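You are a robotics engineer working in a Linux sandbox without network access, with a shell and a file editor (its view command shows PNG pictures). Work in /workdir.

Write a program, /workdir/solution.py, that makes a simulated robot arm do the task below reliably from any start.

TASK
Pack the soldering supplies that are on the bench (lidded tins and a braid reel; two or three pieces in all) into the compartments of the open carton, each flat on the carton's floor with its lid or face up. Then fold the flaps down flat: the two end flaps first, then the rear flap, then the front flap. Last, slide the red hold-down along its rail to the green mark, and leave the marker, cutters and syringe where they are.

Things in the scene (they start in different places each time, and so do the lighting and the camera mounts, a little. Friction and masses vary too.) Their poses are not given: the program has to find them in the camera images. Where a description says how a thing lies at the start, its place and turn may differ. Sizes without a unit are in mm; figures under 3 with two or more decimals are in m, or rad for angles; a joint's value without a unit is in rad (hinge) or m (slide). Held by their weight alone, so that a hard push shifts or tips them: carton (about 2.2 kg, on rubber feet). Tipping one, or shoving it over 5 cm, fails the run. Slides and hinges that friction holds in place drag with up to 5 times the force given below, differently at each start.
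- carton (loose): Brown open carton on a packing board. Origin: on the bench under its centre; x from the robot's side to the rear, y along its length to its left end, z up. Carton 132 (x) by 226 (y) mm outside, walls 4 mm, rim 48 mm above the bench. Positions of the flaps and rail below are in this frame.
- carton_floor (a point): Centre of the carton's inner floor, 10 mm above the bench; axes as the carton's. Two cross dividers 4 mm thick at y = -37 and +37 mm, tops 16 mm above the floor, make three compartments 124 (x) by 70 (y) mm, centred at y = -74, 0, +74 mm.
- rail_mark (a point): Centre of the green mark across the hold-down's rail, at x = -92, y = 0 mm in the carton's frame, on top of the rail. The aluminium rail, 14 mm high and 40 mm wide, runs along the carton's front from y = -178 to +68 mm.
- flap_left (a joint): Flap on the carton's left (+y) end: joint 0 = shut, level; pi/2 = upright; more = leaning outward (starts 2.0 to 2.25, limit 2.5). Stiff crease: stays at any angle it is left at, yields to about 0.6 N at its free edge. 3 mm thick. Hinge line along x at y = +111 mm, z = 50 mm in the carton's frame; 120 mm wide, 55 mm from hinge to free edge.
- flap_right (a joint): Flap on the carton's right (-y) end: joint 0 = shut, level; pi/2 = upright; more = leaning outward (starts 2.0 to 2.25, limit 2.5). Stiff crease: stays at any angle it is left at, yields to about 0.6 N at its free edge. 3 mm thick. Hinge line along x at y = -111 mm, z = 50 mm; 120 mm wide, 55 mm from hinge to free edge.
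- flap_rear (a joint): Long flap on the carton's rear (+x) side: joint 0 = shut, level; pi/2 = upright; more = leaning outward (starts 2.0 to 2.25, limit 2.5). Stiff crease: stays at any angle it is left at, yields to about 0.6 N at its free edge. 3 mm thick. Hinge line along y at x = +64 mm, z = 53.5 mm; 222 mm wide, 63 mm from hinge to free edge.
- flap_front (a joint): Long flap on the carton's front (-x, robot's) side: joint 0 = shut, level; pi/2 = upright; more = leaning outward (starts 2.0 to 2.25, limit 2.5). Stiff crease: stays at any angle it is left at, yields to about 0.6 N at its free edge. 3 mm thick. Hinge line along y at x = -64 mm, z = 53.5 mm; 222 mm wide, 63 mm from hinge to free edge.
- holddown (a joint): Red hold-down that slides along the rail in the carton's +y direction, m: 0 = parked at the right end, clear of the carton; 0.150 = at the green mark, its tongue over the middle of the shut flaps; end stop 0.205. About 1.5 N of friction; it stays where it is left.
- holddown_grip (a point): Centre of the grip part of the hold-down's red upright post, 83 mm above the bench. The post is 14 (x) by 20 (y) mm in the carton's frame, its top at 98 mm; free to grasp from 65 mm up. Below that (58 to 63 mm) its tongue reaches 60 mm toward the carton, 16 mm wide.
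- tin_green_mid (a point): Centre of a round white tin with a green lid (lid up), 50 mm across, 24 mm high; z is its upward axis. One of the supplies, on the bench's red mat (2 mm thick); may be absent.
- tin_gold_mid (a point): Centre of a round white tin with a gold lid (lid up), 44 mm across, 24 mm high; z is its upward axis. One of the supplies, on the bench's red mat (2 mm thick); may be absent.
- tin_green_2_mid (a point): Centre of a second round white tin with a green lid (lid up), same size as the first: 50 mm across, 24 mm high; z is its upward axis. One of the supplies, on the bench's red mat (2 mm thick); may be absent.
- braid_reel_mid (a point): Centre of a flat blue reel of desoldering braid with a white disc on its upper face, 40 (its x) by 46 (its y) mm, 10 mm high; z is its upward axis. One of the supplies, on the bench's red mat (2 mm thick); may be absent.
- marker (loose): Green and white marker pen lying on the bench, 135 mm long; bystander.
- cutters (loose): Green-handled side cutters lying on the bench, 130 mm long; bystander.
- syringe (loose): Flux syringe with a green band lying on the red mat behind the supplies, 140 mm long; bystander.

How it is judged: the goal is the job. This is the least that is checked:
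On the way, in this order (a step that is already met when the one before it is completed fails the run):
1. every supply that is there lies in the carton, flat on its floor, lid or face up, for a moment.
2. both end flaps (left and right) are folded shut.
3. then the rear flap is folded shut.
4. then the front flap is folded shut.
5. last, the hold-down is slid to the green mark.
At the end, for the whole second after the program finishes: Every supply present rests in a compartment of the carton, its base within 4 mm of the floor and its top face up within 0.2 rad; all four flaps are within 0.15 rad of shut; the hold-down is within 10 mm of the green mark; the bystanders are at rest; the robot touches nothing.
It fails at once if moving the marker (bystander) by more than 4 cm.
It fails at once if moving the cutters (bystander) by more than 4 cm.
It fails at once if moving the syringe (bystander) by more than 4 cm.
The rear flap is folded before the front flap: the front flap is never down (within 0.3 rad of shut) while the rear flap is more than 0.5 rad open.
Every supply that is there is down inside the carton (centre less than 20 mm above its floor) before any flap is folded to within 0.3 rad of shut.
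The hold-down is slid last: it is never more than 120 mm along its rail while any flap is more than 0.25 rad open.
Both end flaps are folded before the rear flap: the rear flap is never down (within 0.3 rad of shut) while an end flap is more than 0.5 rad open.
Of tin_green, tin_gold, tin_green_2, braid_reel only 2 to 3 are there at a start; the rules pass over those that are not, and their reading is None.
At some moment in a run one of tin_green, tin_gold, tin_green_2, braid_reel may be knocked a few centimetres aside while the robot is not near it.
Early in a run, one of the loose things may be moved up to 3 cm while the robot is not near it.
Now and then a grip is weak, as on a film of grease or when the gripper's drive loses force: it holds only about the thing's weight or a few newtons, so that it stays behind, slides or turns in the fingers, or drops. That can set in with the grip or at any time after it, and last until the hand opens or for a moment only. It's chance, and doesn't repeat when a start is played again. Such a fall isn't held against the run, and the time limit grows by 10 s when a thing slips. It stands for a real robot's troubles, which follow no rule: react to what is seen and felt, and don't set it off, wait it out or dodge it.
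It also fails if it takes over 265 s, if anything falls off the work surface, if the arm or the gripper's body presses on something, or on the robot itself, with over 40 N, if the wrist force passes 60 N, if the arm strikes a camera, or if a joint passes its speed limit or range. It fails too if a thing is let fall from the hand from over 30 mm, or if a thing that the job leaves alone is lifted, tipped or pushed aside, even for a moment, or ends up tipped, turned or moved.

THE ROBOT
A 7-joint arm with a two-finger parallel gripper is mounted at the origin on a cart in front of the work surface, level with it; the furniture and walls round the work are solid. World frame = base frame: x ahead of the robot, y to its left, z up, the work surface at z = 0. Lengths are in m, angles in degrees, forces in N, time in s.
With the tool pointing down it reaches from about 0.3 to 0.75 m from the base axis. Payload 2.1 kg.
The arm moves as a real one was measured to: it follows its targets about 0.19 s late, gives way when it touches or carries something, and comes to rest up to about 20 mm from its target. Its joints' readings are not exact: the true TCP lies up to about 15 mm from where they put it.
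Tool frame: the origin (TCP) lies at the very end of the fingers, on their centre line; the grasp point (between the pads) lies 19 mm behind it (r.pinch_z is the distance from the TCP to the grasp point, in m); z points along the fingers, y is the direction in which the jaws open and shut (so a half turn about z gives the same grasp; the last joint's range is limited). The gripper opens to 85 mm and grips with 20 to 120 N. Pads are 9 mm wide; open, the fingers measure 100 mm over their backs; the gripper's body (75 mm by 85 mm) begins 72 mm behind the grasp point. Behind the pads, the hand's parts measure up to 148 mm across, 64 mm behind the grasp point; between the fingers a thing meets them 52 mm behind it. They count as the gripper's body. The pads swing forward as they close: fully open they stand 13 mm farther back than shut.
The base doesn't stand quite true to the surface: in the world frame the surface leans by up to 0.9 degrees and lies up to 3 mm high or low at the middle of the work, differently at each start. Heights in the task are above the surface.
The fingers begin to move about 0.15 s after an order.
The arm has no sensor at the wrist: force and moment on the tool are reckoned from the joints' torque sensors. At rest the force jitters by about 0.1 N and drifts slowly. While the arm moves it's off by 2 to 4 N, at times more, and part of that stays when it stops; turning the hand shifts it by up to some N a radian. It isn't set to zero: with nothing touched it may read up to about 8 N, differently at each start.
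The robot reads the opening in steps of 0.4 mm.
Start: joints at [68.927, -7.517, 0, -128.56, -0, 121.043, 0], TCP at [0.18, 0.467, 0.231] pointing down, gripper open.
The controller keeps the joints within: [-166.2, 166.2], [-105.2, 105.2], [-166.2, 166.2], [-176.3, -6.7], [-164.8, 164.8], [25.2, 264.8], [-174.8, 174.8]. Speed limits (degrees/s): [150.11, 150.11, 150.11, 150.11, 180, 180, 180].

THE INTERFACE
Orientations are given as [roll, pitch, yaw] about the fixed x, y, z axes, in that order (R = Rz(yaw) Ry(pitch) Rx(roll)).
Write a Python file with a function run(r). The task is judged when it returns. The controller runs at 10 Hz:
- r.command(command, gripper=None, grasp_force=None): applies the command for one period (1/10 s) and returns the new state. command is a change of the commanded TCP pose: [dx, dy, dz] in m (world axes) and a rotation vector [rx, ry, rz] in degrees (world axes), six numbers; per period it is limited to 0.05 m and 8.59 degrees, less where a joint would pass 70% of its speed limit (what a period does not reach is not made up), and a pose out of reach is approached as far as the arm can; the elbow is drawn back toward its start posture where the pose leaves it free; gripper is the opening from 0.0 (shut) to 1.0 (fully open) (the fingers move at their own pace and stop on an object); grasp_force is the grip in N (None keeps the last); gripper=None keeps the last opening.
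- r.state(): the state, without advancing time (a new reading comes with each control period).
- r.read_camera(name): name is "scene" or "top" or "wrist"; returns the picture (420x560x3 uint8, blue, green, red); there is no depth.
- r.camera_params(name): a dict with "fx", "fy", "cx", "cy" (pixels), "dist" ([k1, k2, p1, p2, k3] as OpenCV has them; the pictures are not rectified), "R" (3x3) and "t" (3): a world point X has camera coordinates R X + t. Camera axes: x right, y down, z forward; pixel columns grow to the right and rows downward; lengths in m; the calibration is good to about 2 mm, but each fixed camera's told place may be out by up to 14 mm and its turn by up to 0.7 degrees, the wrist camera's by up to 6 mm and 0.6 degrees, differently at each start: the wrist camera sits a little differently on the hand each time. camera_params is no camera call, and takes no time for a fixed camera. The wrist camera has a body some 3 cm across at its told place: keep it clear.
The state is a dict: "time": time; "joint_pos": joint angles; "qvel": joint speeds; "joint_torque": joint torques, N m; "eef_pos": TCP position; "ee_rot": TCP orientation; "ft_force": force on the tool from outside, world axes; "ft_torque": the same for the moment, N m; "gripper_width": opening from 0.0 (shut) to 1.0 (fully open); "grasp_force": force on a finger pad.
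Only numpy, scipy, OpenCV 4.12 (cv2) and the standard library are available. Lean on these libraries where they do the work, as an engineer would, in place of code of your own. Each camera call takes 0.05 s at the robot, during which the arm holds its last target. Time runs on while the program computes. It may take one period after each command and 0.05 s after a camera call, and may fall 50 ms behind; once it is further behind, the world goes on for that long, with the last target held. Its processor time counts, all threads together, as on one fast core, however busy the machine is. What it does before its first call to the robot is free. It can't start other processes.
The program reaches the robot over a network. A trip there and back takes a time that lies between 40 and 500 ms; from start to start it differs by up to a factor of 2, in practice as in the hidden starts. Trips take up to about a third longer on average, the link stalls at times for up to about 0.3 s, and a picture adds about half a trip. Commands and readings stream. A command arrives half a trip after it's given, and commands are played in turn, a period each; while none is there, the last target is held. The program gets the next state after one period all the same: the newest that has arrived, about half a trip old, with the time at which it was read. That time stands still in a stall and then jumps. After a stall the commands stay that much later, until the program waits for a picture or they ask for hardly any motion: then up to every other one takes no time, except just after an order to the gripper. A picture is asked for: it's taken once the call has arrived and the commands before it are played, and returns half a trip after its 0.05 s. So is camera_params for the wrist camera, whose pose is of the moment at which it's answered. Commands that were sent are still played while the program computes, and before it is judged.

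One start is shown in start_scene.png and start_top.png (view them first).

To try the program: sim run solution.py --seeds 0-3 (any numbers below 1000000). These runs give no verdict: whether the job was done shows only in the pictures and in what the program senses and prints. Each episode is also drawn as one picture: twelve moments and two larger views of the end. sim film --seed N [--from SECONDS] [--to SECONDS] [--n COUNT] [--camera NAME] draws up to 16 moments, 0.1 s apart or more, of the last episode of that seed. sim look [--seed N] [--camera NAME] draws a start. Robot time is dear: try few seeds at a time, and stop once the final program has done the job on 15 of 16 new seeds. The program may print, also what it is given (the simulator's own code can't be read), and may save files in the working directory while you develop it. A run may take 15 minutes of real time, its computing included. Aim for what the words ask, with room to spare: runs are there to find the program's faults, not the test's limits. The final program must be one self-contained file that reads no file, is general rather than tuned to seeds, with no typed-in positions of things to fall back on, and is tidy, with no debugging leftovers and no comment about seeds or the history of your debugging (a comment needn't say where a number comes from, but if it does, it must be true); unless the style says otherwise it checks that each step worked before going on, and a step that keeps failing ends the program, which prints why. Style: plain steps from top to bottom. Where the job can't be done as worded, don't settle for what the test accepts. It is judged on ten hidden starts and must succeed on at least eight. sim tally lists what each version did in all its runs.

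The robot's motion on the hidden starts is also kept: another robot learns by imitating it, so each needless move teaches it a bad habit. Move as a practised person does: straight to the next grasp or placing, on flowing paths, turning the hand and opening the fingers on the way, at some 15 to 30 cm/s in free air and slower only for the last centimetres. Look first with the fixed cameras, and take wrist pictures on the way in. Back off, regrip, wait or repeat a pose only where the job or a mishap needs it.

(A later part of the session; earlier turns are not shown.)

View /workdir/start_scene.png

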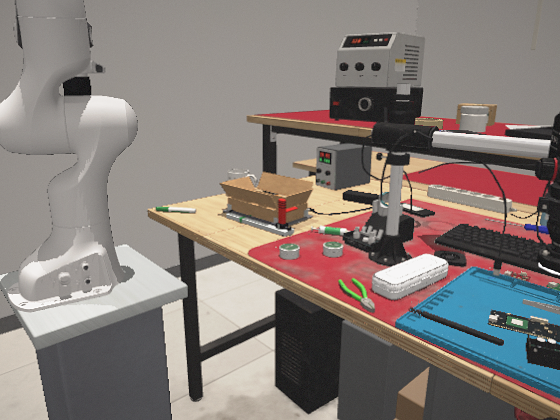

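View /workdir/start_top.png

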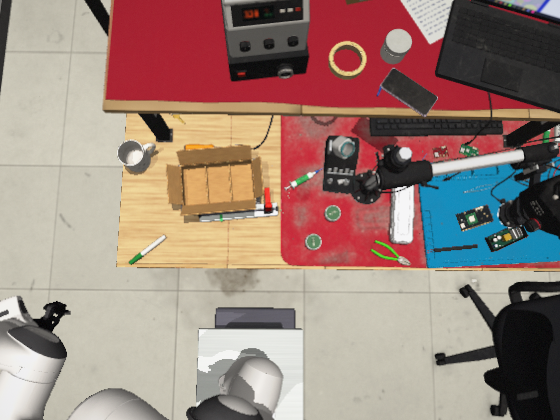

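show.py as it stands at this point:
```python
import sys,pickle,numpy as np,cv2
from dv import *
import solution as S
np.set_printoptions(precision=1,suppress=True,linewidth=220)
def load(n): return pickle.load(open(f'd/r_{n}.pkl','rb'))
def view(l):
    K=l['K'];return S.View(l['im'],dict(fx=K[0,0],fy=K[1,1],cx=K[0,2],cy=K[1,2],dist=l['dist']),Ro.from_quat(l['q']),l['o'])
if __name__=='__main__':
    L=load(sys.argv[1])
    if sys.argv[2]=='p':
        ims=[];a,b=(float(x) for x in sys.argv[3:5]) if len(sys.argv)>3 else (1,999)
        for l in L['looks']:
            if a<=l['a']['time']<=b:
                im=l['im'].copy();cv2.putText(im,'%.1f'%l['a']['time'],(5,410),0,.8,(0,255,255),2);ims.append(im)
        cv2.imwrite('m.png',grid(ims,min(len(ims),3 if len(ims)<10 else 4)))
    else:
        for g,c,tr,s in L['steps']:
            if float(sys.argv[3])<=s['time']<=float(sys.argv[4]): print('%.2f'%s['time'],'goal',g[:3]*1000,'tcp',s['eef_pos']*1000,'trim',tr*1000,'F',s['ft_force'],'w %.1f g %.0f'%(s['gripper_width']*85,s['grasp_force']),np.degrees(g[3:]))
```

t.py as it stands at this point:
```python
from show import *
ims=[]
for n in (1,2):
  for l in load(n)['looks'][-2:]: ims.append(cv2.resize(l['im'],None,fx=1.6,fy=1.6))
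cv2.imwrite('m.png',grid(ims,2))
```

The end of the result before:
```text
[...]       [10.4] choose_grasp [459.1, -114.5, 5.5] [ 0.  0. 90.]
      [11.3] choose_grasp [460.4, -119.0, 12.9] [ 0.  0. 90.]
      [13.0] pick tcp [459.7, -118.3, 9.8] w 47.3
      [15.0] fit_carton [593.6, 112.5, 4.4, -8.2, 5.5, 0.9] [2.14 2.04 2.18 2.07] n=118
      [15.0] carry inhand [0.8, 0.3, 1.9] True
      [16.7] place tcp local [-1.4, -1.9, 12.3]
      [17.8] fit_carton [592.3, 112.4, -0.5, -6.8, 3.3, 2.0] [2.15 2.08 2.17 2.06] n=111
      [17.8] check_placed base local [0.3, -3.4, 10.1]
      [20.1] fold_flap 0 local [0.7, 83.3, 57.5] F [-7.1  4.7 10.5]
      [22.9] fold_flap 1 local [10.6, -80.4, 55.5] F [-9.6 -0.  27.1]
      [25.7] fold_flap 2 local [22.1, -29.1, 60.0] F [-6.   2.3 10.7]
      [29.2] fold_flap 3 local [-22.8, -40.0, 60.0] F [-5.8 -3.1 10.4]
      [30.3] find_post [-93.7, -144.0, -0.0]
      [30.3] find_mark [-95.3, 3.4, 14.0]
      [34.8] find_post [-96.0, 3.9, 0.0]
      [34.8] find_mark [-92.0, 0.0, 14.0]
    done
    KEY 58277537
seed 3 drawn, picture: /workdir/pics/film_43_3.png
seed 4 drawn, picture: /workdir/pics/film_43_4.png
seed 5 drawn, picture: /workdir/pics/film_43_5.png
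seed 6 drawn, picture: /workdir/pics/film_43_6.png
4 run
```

```bash
cd /workdir; cat > t.py <<'E'
from show import *
ims=[]
for n in (3,4,5,6):
  L=load(n);print(n,[(round(l['a']['time'],1),round(l['a']['time']-l['b']['time'],3),int(1000*np.linalg.norm(l['a']['eef_pos']-l['b']['eef_pos']))) for l in L['looks'] if 'b' in l])
  ims.append(cv2.resize(L['looks'][-1]['im'][130:330,130:400],None,fx=2,fy=2))
  print('   min joint margin',np.min([np.minimum(s[3]['joint_pos']-[-166.2,-105.2,-166.2,-176.3,-164.8,25.2,-174.8],[166.2,105.2,166.2,-6.7,164.8,264.8,174.8]-s[3]['joint_pos']) for s in L['steps']],0))
L=load(3);ims+=[cv2.resize(L['looks'][k]['im'][130:330,130:400],None,fx=2,fy=2) for k in (2,3)]
cv2.imwrite('m.png',grid(ims,3))
E
python3 t.py; python3 show.py 3 s 3.3 6.3; python3 show.py 6 s 22 23.3
```

View /workdir/m.png

```text
3 [(0.1, 0.133, 0), (3.7, 0.117, 20), (7.8, 0.117, 15), (10.7, 0.117, 23), (11.8, 0.117, 22), (15.6, 0.117, 18), (18.3, 0.117, 22), (31.1, 0.117, 17), (35.4, 0.117, 16)]
   min joint margin [ 97.3  55.7 105.3  10.6 133.2  92.7  32.4]
4 [(0.1, 0.142, 0), (3.5, 0.125, 19), (7.5, 0.117, 16), (10.3, 0.125, 24), (11.2, 0.117, 19), (15.0, 0.125, 17), (17.6, 0.117, 22), (30.6, 0.125, 17), (34.5, 0.125, 17)]
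   min joint margin [ 97.3  64.5 113.4  14.9 139.4  95.8  10.3]
5 [(0.1, 0.142, 0), (3.9, 0.117, 21), (7.7, 0.117, 20), (10.5, 0.117, 22), (11.9, 0.117, 20), (16.0, 0.117, 14), (18.8, 0.117, 23), (20.2, 0.117, 20), (24.3, 0.125, 16), (27.0, 0.125, 23), (39.9, 0.125, 17), (44.2, 0.125, 17)]
   min joint margin [ 97.3  68.9 126.7  17.7 135.5  93.2  22.2]
6 [(0.1, 0.133, 0), (3.6, 0.117, 16), (7.7, 0.117, 15), (10.4, 0.117, 22), (11.3, 0.117, 20), (15.0, 0.117, 15), (17.8, 0.183, 36), (30.3, 0.117, 22), (34.8, 0.117, 16)]
   min joint margin [ 97.3  56.3 108.8  10.5 133.1  93.3  37.6]
3.35 goal [ 383.4 -270.1  142.2] tcp [ 364.4 -198.3  148.2] trim [-0.3  0.3  0.8] F [-0.6  0.6 -0.6] w 76.1 g 0 [ 0.   0.  89.5]
3.45 goal [ 386.7 -282.   140.9] tcp [ 369.5 -220.5  145.6] trim [-0.2  0.3  1. ] F [-0.4 -0.   0. ] w 76.1 g 0 [ 0.   0.  89.8]
3.55 goal [ 388.9 -289.8  139.9] tcp [ 374.1 -240.6  143.4] trim [-0.1  0.3  1.2] F [-0.5  0.4  0.6] w 76.1 g 0 [ 0.  0. 90.]
3.77 goal [ 389.5 -292.6  126.7] tcp [ 384.  -272.9  140.4] trim [-0.1  0.3  1.4] F [-0.3  0.7 -0.3] w 76.1 g 0 [ 0.  0. 90.]
3.87 goal [ 390.1 -295.6  108. ] tcp [ 387.  -278.9  138.5] trim [-0.3  0.2  1.9] F [-0.9  1.8  0.1] w 76.1 g 0 [ 0.  0. 90.]
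3.97 goal [ 390.6 -297.8   88.1] tcp [ 390.1 -282.1  133.8] trim [-0.7 -0.4  2.3] F [-0.2  2.5  0.8] w 76.1 g 0 [ 0.  0. 90.]
4.07 goal [ 390.9 -299.2   68.2] tcp [ 392.8 -285.3  125.3] trim [-1.4 -1.1  2.5] F [-0.4  1.   1.8] w 76.1 g 0 [ 0.  0. 90.]
4.17 goal [ 391.1 -299.8   51.3] tcp [ 394.4 -288.1  112.3] trim [-2.1 -1.8  2.6] F [0.1 0.8 1.9] w 76.1 g 0 [ 0.  0. 90.]
4.27 goal [ 391.1 -300.    39. ] tcp [ 394.3 -290.6   95.3] trim [-2.5 -2.5  2.7] F [0.5 0.8 1.3] w 76.1 g 0 [ 0.  0. 90.]
4.37 goal [ 391.1 -300.1   31.1] tcp [ 393.  -293.3   76.5] trim [-2.8 -3.   2.7] F [-0.9 -0.4  1.6] w 76.1 g 0 [ 0.  0. 90.]
4.47 goal [ 391.1 -300.1   23.1] tcp [ 390.5 -296.1   58.1] trim [-2.7 -3.3  2.7] F [-0.9 -0.   1.7] w 76.1 g 0 [ 0.  0. 90.]
4.57 goal [ 391.1 -300.1   15.1] tcp [ 387.3 -298.4   42. ] trim [-2.3 -3.5  2.7] F [-0.6  0.1  1. ] w 76.1 g 0 [ 0.  0. 90.]
4.67 goal [ 391.1 -300.1    7.7] tcp [ 384.5 -299.9   29.2] trim [-1.3 -3.5  2.7] F [-0.3  1.1  0.8] w 76.1 g 0 [ 0.  0. 90.]
4.77 goal [ 391.1 -300.1    4. ] tcp [ 382.6 -300.7   19.5] trim [ 0.  -3.4  2.7] F [-1.2  1.2  0.8] w 76.1 g 0 [ 0.  0. 90.]
4.87 goal [ 391.1 -300.1    2.7] tcp [ 381.9 -301.1   12.2] trim [ 1.6 -3.2  2.7] F [-1.   2.   1.6] w 76.1 g 0 [ 0.  0. 90.]
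4.97 goal [ 391.1 -300.1    2.7] tcp [ 383.2 -301.9    7.2] trim [ 3.1 -2.9  2.7] F [-1.6  1.5  0.7] w 76.1 g 0 [ 0.  0. 90.]
5.07 goal [ 391.1 -300.1    2.7] tcp [ 386.  -302.8    3.9] trim [ 4.1 -2.4  2.7] F [-0.4  0.9  0.7] w 76.1 g 0 [ 0.  0. 90.]
5.17 goal [ 391.1 -300.1    2.7] tcp [ 389.3 -303.4    1.6] trim [ 4.1 -2.4  2.7] F [-0.4  1.2 -0.2] w 76.1 g 0 [ 0.  0. 90.]
5.27 goal [ 391.1 -300.1    2.7] tcp [ 392.4 -303.4    0.1] trim [ 4.1 -2.4  2.7] F [-0.5  1.6 -0.7] w 75.3 g 0 [ 0.  0. 90.]
5.37 goal [ 391.1 -300.1    2.7] tcp [ 394.8 -302.9   -0.8] trim [ 4.1 -2.4  2.7] F [-0.3  1.3 -0.3] w 61.5 g 0 [ 0.  0. 90.]
5.47 goal [ 391.1 -300.1    2.7] tcp [ 396.2 -302.9   -1.1] trim [ 4.1 -2.4  2.7] F [-4.9  4.2 14.1] w 47.3 g 44 [ 0.  0. 90.]
5.57 goal [ 391.2 -300.     8.2] tcp [ 397.7 -304.4   -0.2] trim [ 2.8 -1.5  3.3] F [ 0.5  1.2 -0.8] w 47.3 g 47 [ 0.  0. 90.]
5.67 goal [ 391.5 -299.4   19.2] tcp [ 396.9 -305.4   -0.1] trim [ 1.7 -0.4  3.9] F [ 0.9  0.5 -0.9] w 43.4 g 43 [ 0.  0. 90.]
5.77 goal [ 392.6 -297.2   35.5] tcp [ 395.2 -305.2    3.5] trim [0.9 0.5 3.8] F [ 2.2  0.7 -1.3] w 43.0 g 43 [ 0.  0. 90.]
5.87 goal [ 395.7 -291.7   56.5] tcp [ 393.1 -302.7    9.7] trim [0.5 1.  3.8] F [ 1.9  0.3 -2.3] w 43.0 g 43 [ 0.   0.  90.1]
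5.97 goal [ 401.9 -280.1   80. ] tcp [ 391.8 -298.8   19.8] trim [0.5 1.  3.8] F [ 1.1  0.3 -2.6] w 43.0 g 43 [ 0.   0.  90.3]
6.07 goal [ 410.7 -263.8   99.5] tcp [ 392.1 -294.6   34.6] trim [0.7 0.8 3.9] F [ 0.4  1.  -1.9] w 43.0 g 43 [ 0.   0.  90.5]
6.17 goal [ 421.4 -244.   114.4] tcp [ 395.2 -288.5   53.9] trim [0.8 0.7 3.9] F [ 0.2  0.4 -0.3] w 43.0 g 43 [ 0.   0.  90.8]
6.27 goal [ 433.2 -222.2  125. ] tcp [ 401.7 -277.6   75.1] trim [0.9 0.6 3.9] F [ 0.3 -0.3 -0.1] w 43.0 g 43 [ 0.  0. 91.]
22.01 goal [602.9 -12.2  89.5] tcp [602.7 -48.5  79.3] trim [ 1.9 -3.   1.3] F [-1.   1.8 -0.6] w 0.0 g 0 [ 0.   0.  90.1]
22.11 goal [602.9   2.6  91.2] tcp [601.4 -40.9  76.2] trim [ 1.9 -3.   1.3] F [-3.   2.5 -0.5] w 0.0 g 0 [ 0.   0.  90.1]
22.21 goal [602.8  17.4  89. ] tcp [602.3 -29.3  78.5] trim [ 1.9 -3.   1.3] F [-3.1  0.6  1.9] w -0.0 g 1 [ 0.   0.  90.1]
22.31 goal [602.8  30.5  82. ] tcp [602.4 -17.   83.4] trim [ 1.9 -3.   1.3] F [-3.1  1.1 -0.5] w 0.0 g 0 [ 0.   0.  90.1]
22.41 goal [602.7  38.3  70.8] tcp [602.7  -3.   85.9] trim [ 1.9 -3.   1.3] F [-3.5  0.3  0. ] w 0.0 g 1 [ 0.   0.  90.1]
22.51 goal [602.7  40.4  61.8] tcp [602.7  10.   84.1] trim [ 1.9 -3.   1.3] F [-3.1 -0.2 -0.4] w 0.0 g 1 [ 0.   0.  90.1]
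22.61 goal [602.6  40.7  55.5] tcp [602.8  20.   78.5] trim [ 1.9 -3.   1.3] F [-3.3  0.6  0.1] w -0.0 g 1 [ 0.   0.  90.1]
22.71 goal [602.6  40.7  51.5] tcp [602.8  27.   70.5] trim [ 1.9 -3.   1.3] F [-2.9  1.5 -0.2] w -0.0 g 1 [ 0.   0.  90.1]
22.81 goal [602.6  40.7  47.5] tcp [602.9  30.8  62.1] trim [ 1.9 -3.   1.3] F [-2.6  2.   1.2] w -0.0 g 1 [ 0.   0.  90.1]
22.91 goal [602.6  40.7  43.5] tcp [603.3  32.4  55.6] trim [ 1.9 -3.   1.3] F [-9.6 -0.  27.1] w -0.0 g 15 [ 0.   0.  90.1]
23.01 goal [603.6  41.2  60.9] tcp [603.4  32.4  56.1] trim [ 1.7 -1.3  1.2] F [-5.8  0.8  8.9] w -0.0 g 4 [-0.   0.  90.1]
23.11 goal [606.1  42.4  71.6] tcp [603.4  32.5  56.3] trim [1.6 0.3 1.1] F [-4.6  0.4  5.4] w -0.0 g 3 [-0.2  0.  90.1]
23.21 goal [611.4  44.9  87. ] tcp [602.7  33.6  57. ] trim [1.6 1.8 1. ] F [-2.5  1.8 -0. ] w 0.0 g 0 [-0.8  0.  90.1]
```

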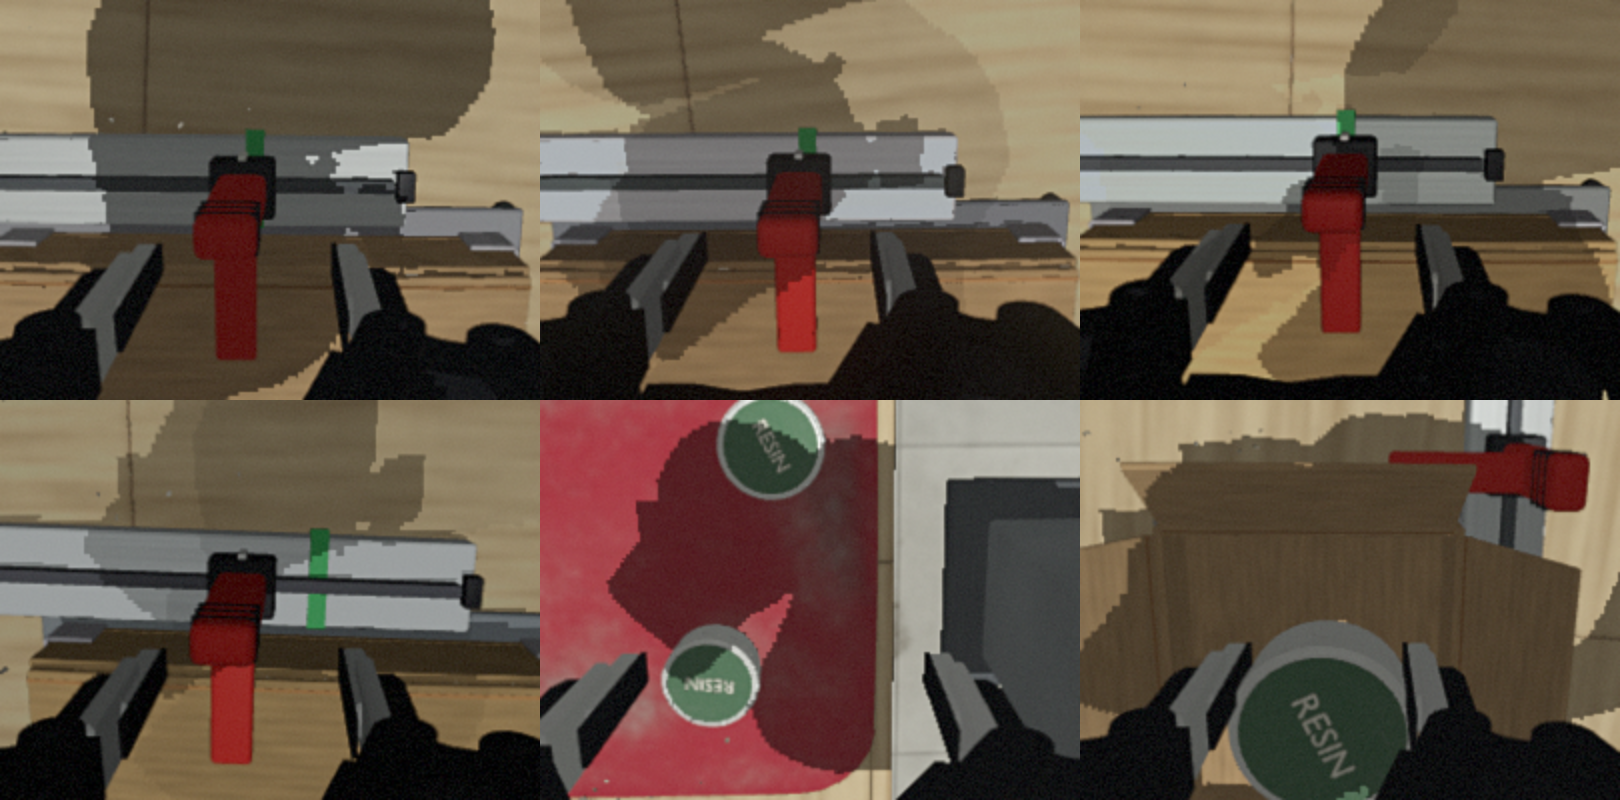

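```bash
cd /workdir; python3 show.py 6 s 31 34.5;python3 show.py 3 s 32.2 34.8; sim film --seed 6 --from 30.3 --to 34.8 --n 12 --camera wrist
```

```text
31.02 goal [498.9 -31.8  75.8] tcp [499.2 -29.8  91.8] trim [-0.1 -0.5  1.3] F [ 0.7 -0.   1.8] w 49.9 g 0 [0.  0.  0.1]
31.12 goal [498.9 -31.8  75.8] tcp [499.  -31.   82.5] trim [-0.1 -0.6  1.3] F [-0.1 -0.2  1. ] w 49.9 g 0 [0.  0.  0.1]
31.23 goal [498.9 -31.8  75.8] tcp [499. -32.  76.] trim [-0.1 -0.6  1.3] F [-0.2 -0.8  1.3] w 49.9 g 0 [0.  0.  0.1]
31.32 goal [498.9 -31.8  75.8] tcp [499.1 -32.7  72.3] trim [-0.1 -0.6  1.3] F [-0.  -0.7  1.5] w 49.6 g 0 [0.  0.  0.1]
31.43 goal [498.9 -31.8  75.8] tcp [499.3 -33.   70.9] trim [-0.1 -0.6  1.3] F [-0.2 -0.5  1.3] w 35.3 g 0 [0.  0.  0.1]
31.52 goal [498.9 -31.8  75.8] tcp [499.7 -31.5  70.9] trim [-0.1 -0.6  1.3] F [-3.9  3.   5.5] w 20.4 g 3 [0.  0.  0.1]
31.62 goal [498.9 -31.8  75.8] tcp [499.5 -30.7  71.2] trim [-0.1 -0.6  1.3] F [-2.5 -1.   4.7] w 18.4 g 45 [0.  0.  0.1]
31.73 goal [498.9 -26.3  75.7] tcp [499.5 -30.7  71.2] trim [-0.1 -0.6  1.3] F [-2.5 -1.2  5.1] w 18.4 g 45 [0.  0.  0.1]
31.82 goal [498.9 -15.3  75.7] tcp [499.5 -30.6  71.2] trim [-0.1 -0.6  1.3] F [-2.7 -2.4  5.2] w 18.4 g 45 [0.  0.  0.1]
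31.93 goal [498.9   1.2  75.5] tcp [499.6 -30.4  71.2] trim [-0.1 -0.6  1.3] F [-3.  -5.3  3.9] w 18.4 g 45 [0.  0.  0.1]
32.02 goal [498.8  19.2  75.4] tcp [499.6 -30.   71.3] trim [-0.1 -0.6  1.3] F [-2.1 -8.4  1.8] w 18.4 g 44 [0.  0.  0.1]
32.12 goal [498.8  37.2  75.3] tcp [499.5 -25.9  71.4] trim [-0.1 -0.6  1.3] F [-0.8 -9.1 -0.3] w 18.4 g 44 [0.  0.  0.1]
32.23 goal [498.8  55.2  75.2] tcp [498.6 -15.   71.4] trim [-0.1 -0.6  1.3] F [-0.3 -9.5 -0.9] w 18.4 g 44 [0.  0.  0.1]
32.33 goal [498.7  73.2  75.1] tcp [497.3   1.4  71.5] trim [-0.1 -0.6  1.3] F [-0.3 -9.3 -0.8] w 18.4 g 44 [0.  0.  0.1]
32.42 goal [498.7  90.1  74.9] tcp [496.6  20.4  71.5] trim [-0.1 -0.6  1.3] F [ 1.3 -8.3 -0.6] w 18.4 g 44 [0.  0.  0.1]
32.52 goal [498.7 102.3  74.9] tcp [495.7  39.5  71.6] trim [-0.1 -0.6  1.3] F [ 2.3 -7.2 -2.1] w 18.4 g 44 [0.  0.  0.1]
32.62 goal [498.6 110.2  74.8] tcp [494.2  57.   71.7] trim [-0.1 -0.6  1.3] F [ 1.4 -7.6 -3.6] w 18.4 g 44 [0.  0.  0.1]
32.73 goal [498.6 115.6  74.8] tcp [493.7  71.8  71.7] trim [-0.1 -0.6  1.3] F [-0.8 -7.9 -0.6] w 18.4 g 45 [0.  0.  0.1]
32.83 goal [498.6 115.6  74.8] tcp [495.   83.7  71.7] trim [-0.1 -0.6  1.3] F [-1.6 -6.4  3.2] w 18.4 g 45 [0.  0.  0.1]
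32.92 goal [498.6 115.6  74.8] tcp [495.3  92.6  71.7] trim [-0.1 -0.6  1.3] F [-3.1 -6.3  3. ] w 18.4 g 45 [0.  0.  0.1]
33.02 goal [498.6 115.6  74.8] tcp [495.5  98.3  71.7] trim [-0.1 -0.6  1.3] F [-3.4 -6.9  2.5] w 18.4 g 45 [0.  0.  0.1]
33.12 goal [498.6 115.6  74.8] tcp [495.6 101.   71.7] trim [-0.1 -0.6  1.3] F [-3.3 -7.5  2.2] w 18.4 g 45 [0.  0.  0.1]
33.23 goal [498.6 115.6  74.8] tcp [495.6 101.9  71.7] trim [-0.1  3.5  1.3] F [-3.4 -7.4  1.9] w 18.4 g 45 [0.  0.  0.1]
33.33 goal [498.6 115.6  74.8] tcp [495.6 102.1  71.7] trim [-0.1  7.6  1.3] F [-3.5 -7.5  2. ] w 18.4 g 45 [0.  0.  0.1]
33.42 goal [498.6 115.6  74.8] tcp [495.6 102.4  71.7] trim [-0.1 11.5  1.2] F [-3.4 -7.9  2.1] w 18.4 g 45 [0.  0.  0.1]
33.52 goal [498.6 115.6  74.8] tcp [495.7 104.4  71.7] trim [-0.1 14.9  1.2] F [-2.8 -8.2  2.3] w 18.4 g 45 [0.  0.  0.1]
33.62 goal [498.6 115.6  74.8] tcp [495.8 108.   71.7] trim [-0.1 16.3  1.2] F [-3.2 -8.3  2.6] w 18.4 g 45 [0.  0.  0.1]
33.73 goal [498.6 115.6  74.8] tcp [496.  112.2  71.7] trim [-0.1 17.   1.2] F [-3.7 -7.7  3.4] w 18.4 g 45 [0.  0.  0.1]
33.83 goal [498.6 115.6  74.8] tcp [496.2 116.1  71.7] trim [-0.1 16.9  1.2] F [-3.5 -8.3  3.8] w 18.4 g 45 [0.  0.  0.1]
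33.92 goal [498.6 115.6  74.8] tcp [496.3 118.8  71.7] trim [-0.1 16.9  1.2] F [-3.2 -8.1  4.4] w 18.4 g 45 [0.  0.  0.1]
34.02 goal [498.6 115.6  74.8] tcp [496.3 120.1  71.7] trim [-0.1 16.9  1.2] F [-2.3 -7.9 -0. ] w 18.8 g 29 [0.  0.  0.1]
34.12 goal [498.6 115.6  74.8] tcp [497.5 123.5  71.3] trim [-0.1 16.9  1.2] F [ 1.7 -2.1  1.9] w 33.0 g 0 [0.  0.  0.1]
34.23 goal [498.6 115.6  80.3] tcp [499.8 129.   71.5] trim [-0.3 14.4  1.8] F [ 2.3 -1.6  0.8] w 47.6 g 0 [0.  0.  0.1]
34.33 goal [498.6 115.6  91.3] tcp [500.9 132.   72. ] trim [-0.8 11.2  2.4] F [ 2.6 -1.2  0.6] w 48.4 g 0 [0.  0.  0.1]
34.42 goal [498.6 115.6 107.8] tcp [500.5 132.3  74.3] trim [-1.1  7.9  2.4] F [ 3.  -0.9 -0.1] w 48.4 g 0 [0.  0.  0.1]
32.22 goal [489.8 -20.6  76.5] tcp [489.9 -21.2  70.7] trim [-0.1 -0.5  0.5] F [ 1.5 -0.4  0.1] w 35.3 g 0 [0.  0.  3.5]
32.32 goal [489.8 -20.6  76.5] tcp [490.1 -21.   70.6] trim [-0.1 -0.5  0.5] F [0.  1.9 3.5] w 20.4 g 2 [0.  0.  3.5]
32.42 goal [489.8 -20.6  76.5] tcp [490.1 -20.7  70.9] trim [-0.1 -0.5  0.5] F [-0.4 -1.5  3.4] w 18.1 g 44 [0.  0.  3.5]
32.52 goal [489.4 -15.1  76.5] tcp [490.1 -20.7  70.9] trim [-0.1 -0.5  0.5] F [-0.5 -1.3  3.6] w 18.1 g 45 [0.  0.  3.5]
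32.62 goal [488.7  -4.1  76.4] tcp [490.1 -20.6  70.9] trim [-0.1 -0.5  0.5] F [-0.6 -2.8  3.8] w 18.1 g 45 [0.  0.  3.5]
32.72 goal [487.7  12.4  76.3] tcp [490.2 -20.4  71. ] trim [-0.1 -0.5  0.5] F [-0.6 -5.9  2.5] w 18.1 g 44 [0.  0.  3.5]
32.82 goal [486.6  30.3  76.2] tcp [489.9 -18.4  71. ] trim [-0.1 -0.5  0.5] F [ 2.3 -7.  -1.5] w 18.1 g 44 [0.  0.  3.5]
32.92 goal [485.5  48.3  76.1] tcp [489.5 -11.4  71.1] trim [-0.1 -0.5  0.5] F [ 3.8 -7.  -2.6] w 18.1 g 44 [0.  0.  3.5]
33.02 goal [484.4  66.2  75.9] tcp [488.7   1.2  71.1] trim [-0.1 -0.5  0.5] F [ 3.6 -5.9 -2.7] w 18.1 g 44 [0.  0.  3.5]
33.12 goal [483.3  84.2  75.8] tcp [487.7  18.3  71.2] trim [-0.1 -0.5  0.5] F [ 3.5 -5.1 -1.5] w 18.1 g 44 [0.  0.  3.5]
33.22 goal [482.4  98.1  75.7] tcp [486.6  37.1  71.2] trim [-0.1 -0.5  0.5] F [ 3.8 -5.3 -3.6] w 18.1 g 44 [0.  0.  3.5]
33.32 goal [481.9 107.5  75.7] tcp [485.2  55.7  71.3] trim [-0.1 -0.5  0.5] F [ 5.1 -5.8 -5.3] w 18.1 g 44 [0.  0.  3.5]
33.42 goal [481.5 113.   75.6] tcp [483.1  72.3  71.3] trim [-0.1 -0.5  0.5] F [ 5.1 -7.1 -6.2] w 18.1 g 44 [0.  0.  3.5]
33.52 goal [481.4 115.3  75.6] tcp [481.   85.1  71.3] trim [-0.1 -0.5  0.5] F [ 5.3 -6.1 -6.7] w 18.1 g 44 [0.  0.  3.5]
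33.62 goal [481.4 115.3  75.6] tcp [480.4  94.   71.3] trim [-0.1 -0.5  0.5] F [ 1.1 -6.1 -3. ] w 18.1 g 45 [0.  0.  3.5]
33.72 goal [481.4 115.3  75.6] tcp [480.2  99.8  71.4] trim [-0.1 -0.5  0.5] F [-0.7 -5.6 -1.3] w 18.1 g 45 [0.  0.  3.5]
33.82 goal [481.4 115.3  75.6] tcp [480.1 103.   71.4] trim [-0.1 -0.5  0.5] F [-1.4 -5.7 -0.6] w 18.1 g 45 [0.  0.  3.5]
33.92 goal [481.4 115.3  75.6] tcp [480.1 104.4  71.4] trim [-0.3  2.7  0.5] F [-2.  -5.9 -0.2] w 18.1 g 45 [0.  0.  3.5]
34.02 goal [481.4 115.3  75.6] tcp [480.1 105.   71.4] trim [-0.5  5.8  0.5] F [-2.5 -5.9  0. ] w 18.1 g 45 [0.  0.  3.5]
34.12 goal [481.4 115.3  75.6] tcp [480.  105.5  71.4] trim [-0.7  8.7  0.5] F [-2.1 -6.3  0.2] w 18.1 g 45 [0.  0.  3.5]
34.22 goal [481.4 115.3  75.6] tcp [479.9 107.2  71.4] trim [-0.9 11.1  0.5] F [-1.8 -6.1  0.1] w 18.1 g 45 [0.  0.  3.5]
34.32 goal [481.4 115.3  75.6] tcp [479.8 110.   71.4] trim [-0.9 12.   0.5] F [-1.6 -5.8 -0.1] w 18.1 g 45 [0.  0.  3.5]
34.42 goal [481.4 115.3  75.6] tcp [479.6 113.2  71.4] trim [-0.9 12.4  0.5] F [-1.7 -5.1  0.3] w 18.1 g 45 [0.  0.  3.5]
34.52 goal [481.4 115.3  75.6] tcp [479.5 116.1  71.4] trim [-0.9 12.4  0.5] F [-1.2 -5.   0.1] w 18.1 g 45 [0.  0.  3.5]
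34.62 goal [481.4 115.3  75.6] tcp [479.4 117.9  71.4] trim [-0.9 12.4  0.5] F [-0.1 -5.1 -4.8] w 18.8 g 30 [0.  0.  3.5]
34.72 goal [481.4 115.3  75.6] tcp [480.5 121.   71.3] trim [-0.9 12.4  0.5] F [ 1.7 -1.2 -1.1] w 32.7 g 0 [0.  0.  3.5]
picture: /workdir/pics/part_1_6.png
```

View /workdir/pics/part_1_6.png

```bash
cd /workdir; cat > t.py <<'E'
from show import *
for n in (1,2,3,4,5,6):
  L=load(n);print(n)
  S_=[l[3] for l in L['steps'] if l[3]['grasp_force']>30 and l[3]['gripper_width']<.3]
  k=[i for i,l in enumerate(L['steps']) if l[3] is S_[0]][0];s0=L['steps'][k-3][3]
  for s in S_[1::3]: print('   ',(s['eef_pos']-s0['eef_pos'])*1000,s['ft_force']-s0['ft_force'],np.round((s['ft_torque']-s0['ft_torque'])*10,1),(Ro.from_euler('xyz',s['ee_rot'],degrees=True)*Ro.from_euler('xyz',s0['ee_rot'],degrees=True).inv()).as_rotvec(degrees=True))
E
python3 t.py
```

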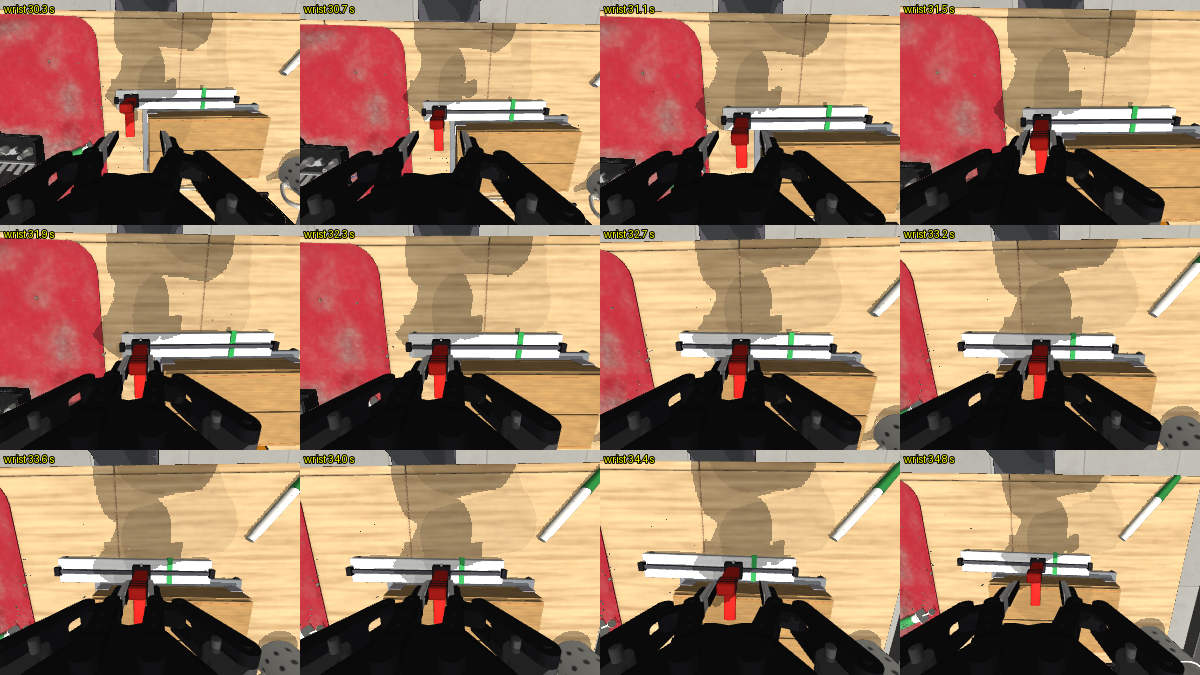

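```text
1
    [ 0.3  0.8 -1.8] [-1.7 -0.2  3.3] [-2.8  5.6 -0.3] [ 0.  -0.   0.1]
    [ 0.4  4.9 -1.8] [-3.  -4.7  3.3] [-12.2   9.2   0.5] [ 0.1 -0.  -0.2]
    [ 0.2 41.8 -1.7] [ 4.5 -3.9 -6.8] [-8.  -7.1  0.6] [-0.3 -0.2 -0.1]
    [ 0.5 88.  -1.8] [ 1.2 -4.4 -0.6] [-8.8  6.7  0.2] [-0.2 -0.5 -0.1]
    [  0.3 122.5  -1.8] [-0.  -4.2  0.2] [-8.   3.6 -0.4] [-0.1  0.2 -0. ]
    [  0.3 128.8  -1.8] [-0.8 -4.2  0.5] [-7.5  3.7 -0.2] [-0.2  0.3 -0. ]
    [  0.3 130.1  -1.8] [-0.7 -4.6  0.4] [-8.2  3.1 -0.1] [-0.2  0.3 -0. ]
    [  0.3 136.6  -1.8] [-0.7 -3.7  0.8] [-8.1  2.6  0.2] [-0.2  0.3 -0. ]
    [  0.3 139.5  -1.8] [-1.2 -4.   0.7] [-7.9  3.1 -0.2] [-0.2  0.3 -0. ]
    [  0.3 139.4  -1.8] [-1.7 -2.6  0.9] [-3.6  4.1 -0.1] [-0.2  0.3 -0. ]
2
    [ 0.4 -0.5 -1.8] [-2.1  0.4  2.6] [ 1.5  4.8 -0.2] [ 0. -0. -0.]
    [ 0.9  3.8 -1.6] [-1.9 -3.7 -1. ] [-7.4  5.2  1.2] [ 0.  -0.  -0.2]
    [ 3.9 40.  -1.2] [-1.5 -3.4 -1. ] [-6.2  2.3  1.2] [-0.1  0.6 -0.3]
    [ 7.9 87.1 -0.7] [-0.4 -2.8 -1.6] [-6.5  1.1  1.5] [ 0.   0.6 -0.2]
    [ 11.  122.8  -0.3] [-2.9 -3.  -0.3] [-6.5  0.8  0.2] [ 0.1  0.7 -0.3]
    [ 11.7 130.3  -0.2] [-3.5 -2.   0.6] [-6.3  1.6 -0.1] [ 0.1  0.8 -0.3]
    [ 11.7 131.3  -0.2] [-2.8 -2.4  0.5] [-7.2  1.1  0.4] [ 0.1  0.8 -0.3]
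    [ 12.2 136.5  -0.1] [-2.8 -2.5  0.9] [-7.5  0.7  0.1] [ 0.1  0.7 -0.3]
    [ 12.4 138.9  -0.1] [-3.3 -2.8  1.2] [-6.6  0.8 -0.1] [ 0.2  0.7 -0.3]
    [ 12.4 138.8  -0.1] [-3.9 -1.8  1.6] [-2.9  2.6 -0.2] [ 0.1  0.7 -0.2]
3
    [ 0.5  0.4 -1.2] [-2.2 -0.8  3.4] [-3.8  5.3 -0. ] [ 0.1 -0.1 -0. ]
    [ 0.3  2.8 -1.1] [ 0.7 -6.5 -1.6] [-15.4  -2.    1.1] [-0.1 -0.1 -0.3]
    [-1.9 39.4 -1. ] [ 1.9 -4.7 -1.7] [-9.9 -5.8  1.2] [-0.5 -0.3 -0.2]
    [-6.6 93.4 -0.8] [ 3.5 -6.6 -6.3] [-10.3  -9.7  -1.6] [-0.5 -0.4 -0.3]
    [ -9.4 120.9  -0.8] [-2.3 -5.1 -1.4] [-10.2   5.9  -1.2] [-0.4 -0.5 -0.6]
    [ -9.6 126.1  -0.8] [-4.1 -5.4 -0.1] [-9.5  9.7 -1.2] [-0.5 -0.  -0.6]
    [ -9.9 131.2  -0.8] [-3.2 -5.3 -0.2] [-9.7  8.6 -1. ] [-0.5 -0.  -0.6]
    [-10.2 139.1  -0.7] [-1.7 -4.6 -4.9] [-8.9  5.2 -0.8] [-0.5 -0.  -0.6]
4
    [ 0.3 -0.7 -1.8] [-1.9 -0.   3.7] [-3.4  5.7 -0. ] [-0.  -0.1 -0.1]
    [ 0.8  5.7 -1.7] [ 0.3 -3.1 -2.3] [-9.7 -2.   1. ] [-0.  -0.1 -0.2]
    [ 4.4 42.1 -1.8] [-2.6 -1.5  0.7] [-5.7  7.8  0.8] [-0.1 -0.2 -0.3]
    [ 9.1 95.9 -1.9] [-2.4 -0.8  0.4] [-6.2  5.1 -0.3] [-0.1 -0.2 -0.2]
    [ 11.9 129.6  -2. ] [-0.3 -1.1 -0.1] [-6.4 -1.   0.9] [-0.1  0.4 -0.1]
    [ 12.5 136.9  -2. ] [-0.2 -1.1 -0.5] [-5.2 -2.2  0.8] [-0.1  0.6 -0.1]
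5
    [ 0.4 -0.2 -1.4] [-1.5  0.1  4.3] [0.  4.8 0.1] [ 0.  -0.1 -0. ]
    [ 0.1  5.8 -1.2] [ 1.8 -4.4 -3.2] [-13.4  -6.4   1.4] [ 0.1 -0.1 -0.3]
    [-1.4 45.8 -0.6] [ 2.1 -3.9 -4.8] [-11.6  -7.8   2. ] [-0.3 -0.3 -0.2]
    [-3.5 99.   0.1] [ 3.8 -3.4 -8.7] [-11.6 -12.8   4.1] [-0.3 -0.5 -0.2]
    [ -5.6 128.8   0.4] [-0.1 -3.9 -4.7] [-13.7  -1.    3.8] [-0.3 -0.7 -0.2]
    [ -5.7 134.6   0.5] [-1.8 -4.1 -2.9] [-12.4   4.1   4.4] [-0.3 -0.6 -0.3]
    [ -5.9 138.9   0.6] [-1.6 -4.1 -3.6] [-13.9   2.8   4.4] [-0.3 -0.5 -0.3]
    [ -6.1 144.8   0.6] [-0.3 -3.9 -8.2] [-14.3  -1.3   4. ] [-0.3 -0.6 -0.2]
6
    [ 0.4  2.1 -1.2] [-2.5 -0.5  3.5] [-2.9  4.4  0.2] [ 0.2 -0.1  0. ]
    [ 0.5  2.8 -1.1] [-2.  -7.7  0.3] [-17.7   2.4   1.1] [-0.2 -0.1 -0.2]
    [-1.8 34.1 -0.8] [-0.3 -8.6 -2.3] [-14.9  -1.5  -0.3] [-0.6 -0.  -0.7]
    [-4.9 89.7 -0.7] [ 1.5 -7.  -5.2] [-12.9  -6.2  -3.4] [-0.6 -0.1 -1.4]
    [ -3.8 125.3  -0.7] [-3.1 -5.7  1.5] [-10.3   6.   -1.9] [-0.5  0.4 -1.4]
    [ -3.5 134.7  -0.7] [-3.4 -6.7  0.3] [-10.5   4.   -0.3] [-0.6  0.8 -1.3]
    [ -3.5 137.1  -0.7] [-2.8 -7.6  0.8] [-12.3   3.5   0.7] [-0.6  0.8 -1.3]
    [ -2.9 148.9  -0.6] [-3.4 -7.6  2.3] [-14.8   6.   -0.1] [-0.6  0.7 -1.3]
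```

```bash
cd /workdir; sed -i "/^fit('/d" ident2.py; cat >> ident2.py <<'E'
fit('KD',lambda x:mv(J,sol(KK(x[15],x[16]),x[0:7]*sg+x[17:24]*qd)+x[7]*qd+x[8]*qdd)+x[9:15],np.r_[[.5]*7,.1,.01,[0]*6,700,20,[0]*7])
d=np.array([0,1,0,1,0,0,0])
fit('KD2',lambda x:mv(J,sol(KK(x[15],x[16]),x[0:7]*sg+x[17]*d*qd)+x[7]*qd+x[8]*qdd)+x[9:15],np.r_[[.5]*7,.1,.01,[0]*6,700,20,3])
fit('KDM',lambda x:mv(J,sol(KK(x[15],x[16]),x[0:7]*sg+x[17:24]*qd+x[24:31]*qdd)+x[7]*qd+x[8]*qdd)+x[9:15],np.r_[[.5]*7,.1,.01,[0]*6,700,20,[0]*14])
E
python3 ident2.py 1 2 3 4 5 6
```

```text
1074
KD [0.9 1.  1.1 0.6 0.5 0.5] [2.2 1.7 2.  1.2 1.  1.6] 
   [  1.549   0.889   0.918   0.773   0.786   0.75    0.678   0.363   0.055   0.007  -0.001  -0.      0.004   0.002  -0.009   0.003 383.897   9.711   0.555   4.255   1.648   4.625   0.146   0.421
   0.517]
KD2 [0.9 1.  1.1 0.5 0.6 0.5] [2.3 1.8 2.  1.1 1.1 1.8] 
   [  1.575   0.972   0.996   0.893   0.928   0.81    0.794   0.577   0.059   0.007  -0.001  -0.      0.004   0.002  -0.008   0.003 489.247  13.706   4.636]
KDM [0.8 0.9 0.9 0.5 0.4 0.5] [1.9 1.5 1.5 1.2 0.8 1.3] 
   [  1.489   0.883   1.034   0.754   0.81    0.754   0.639   0.347   0.063   0.008  -0.001  -0.      0.004   0.002  -0.007   0.003 376.385   8.12    0.321   3.628   0.876   4.404   0.132   0.496
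   0.476  -0.444   0.353  -0.93   -0.429  -0.494  -0.231  -0.162]
```

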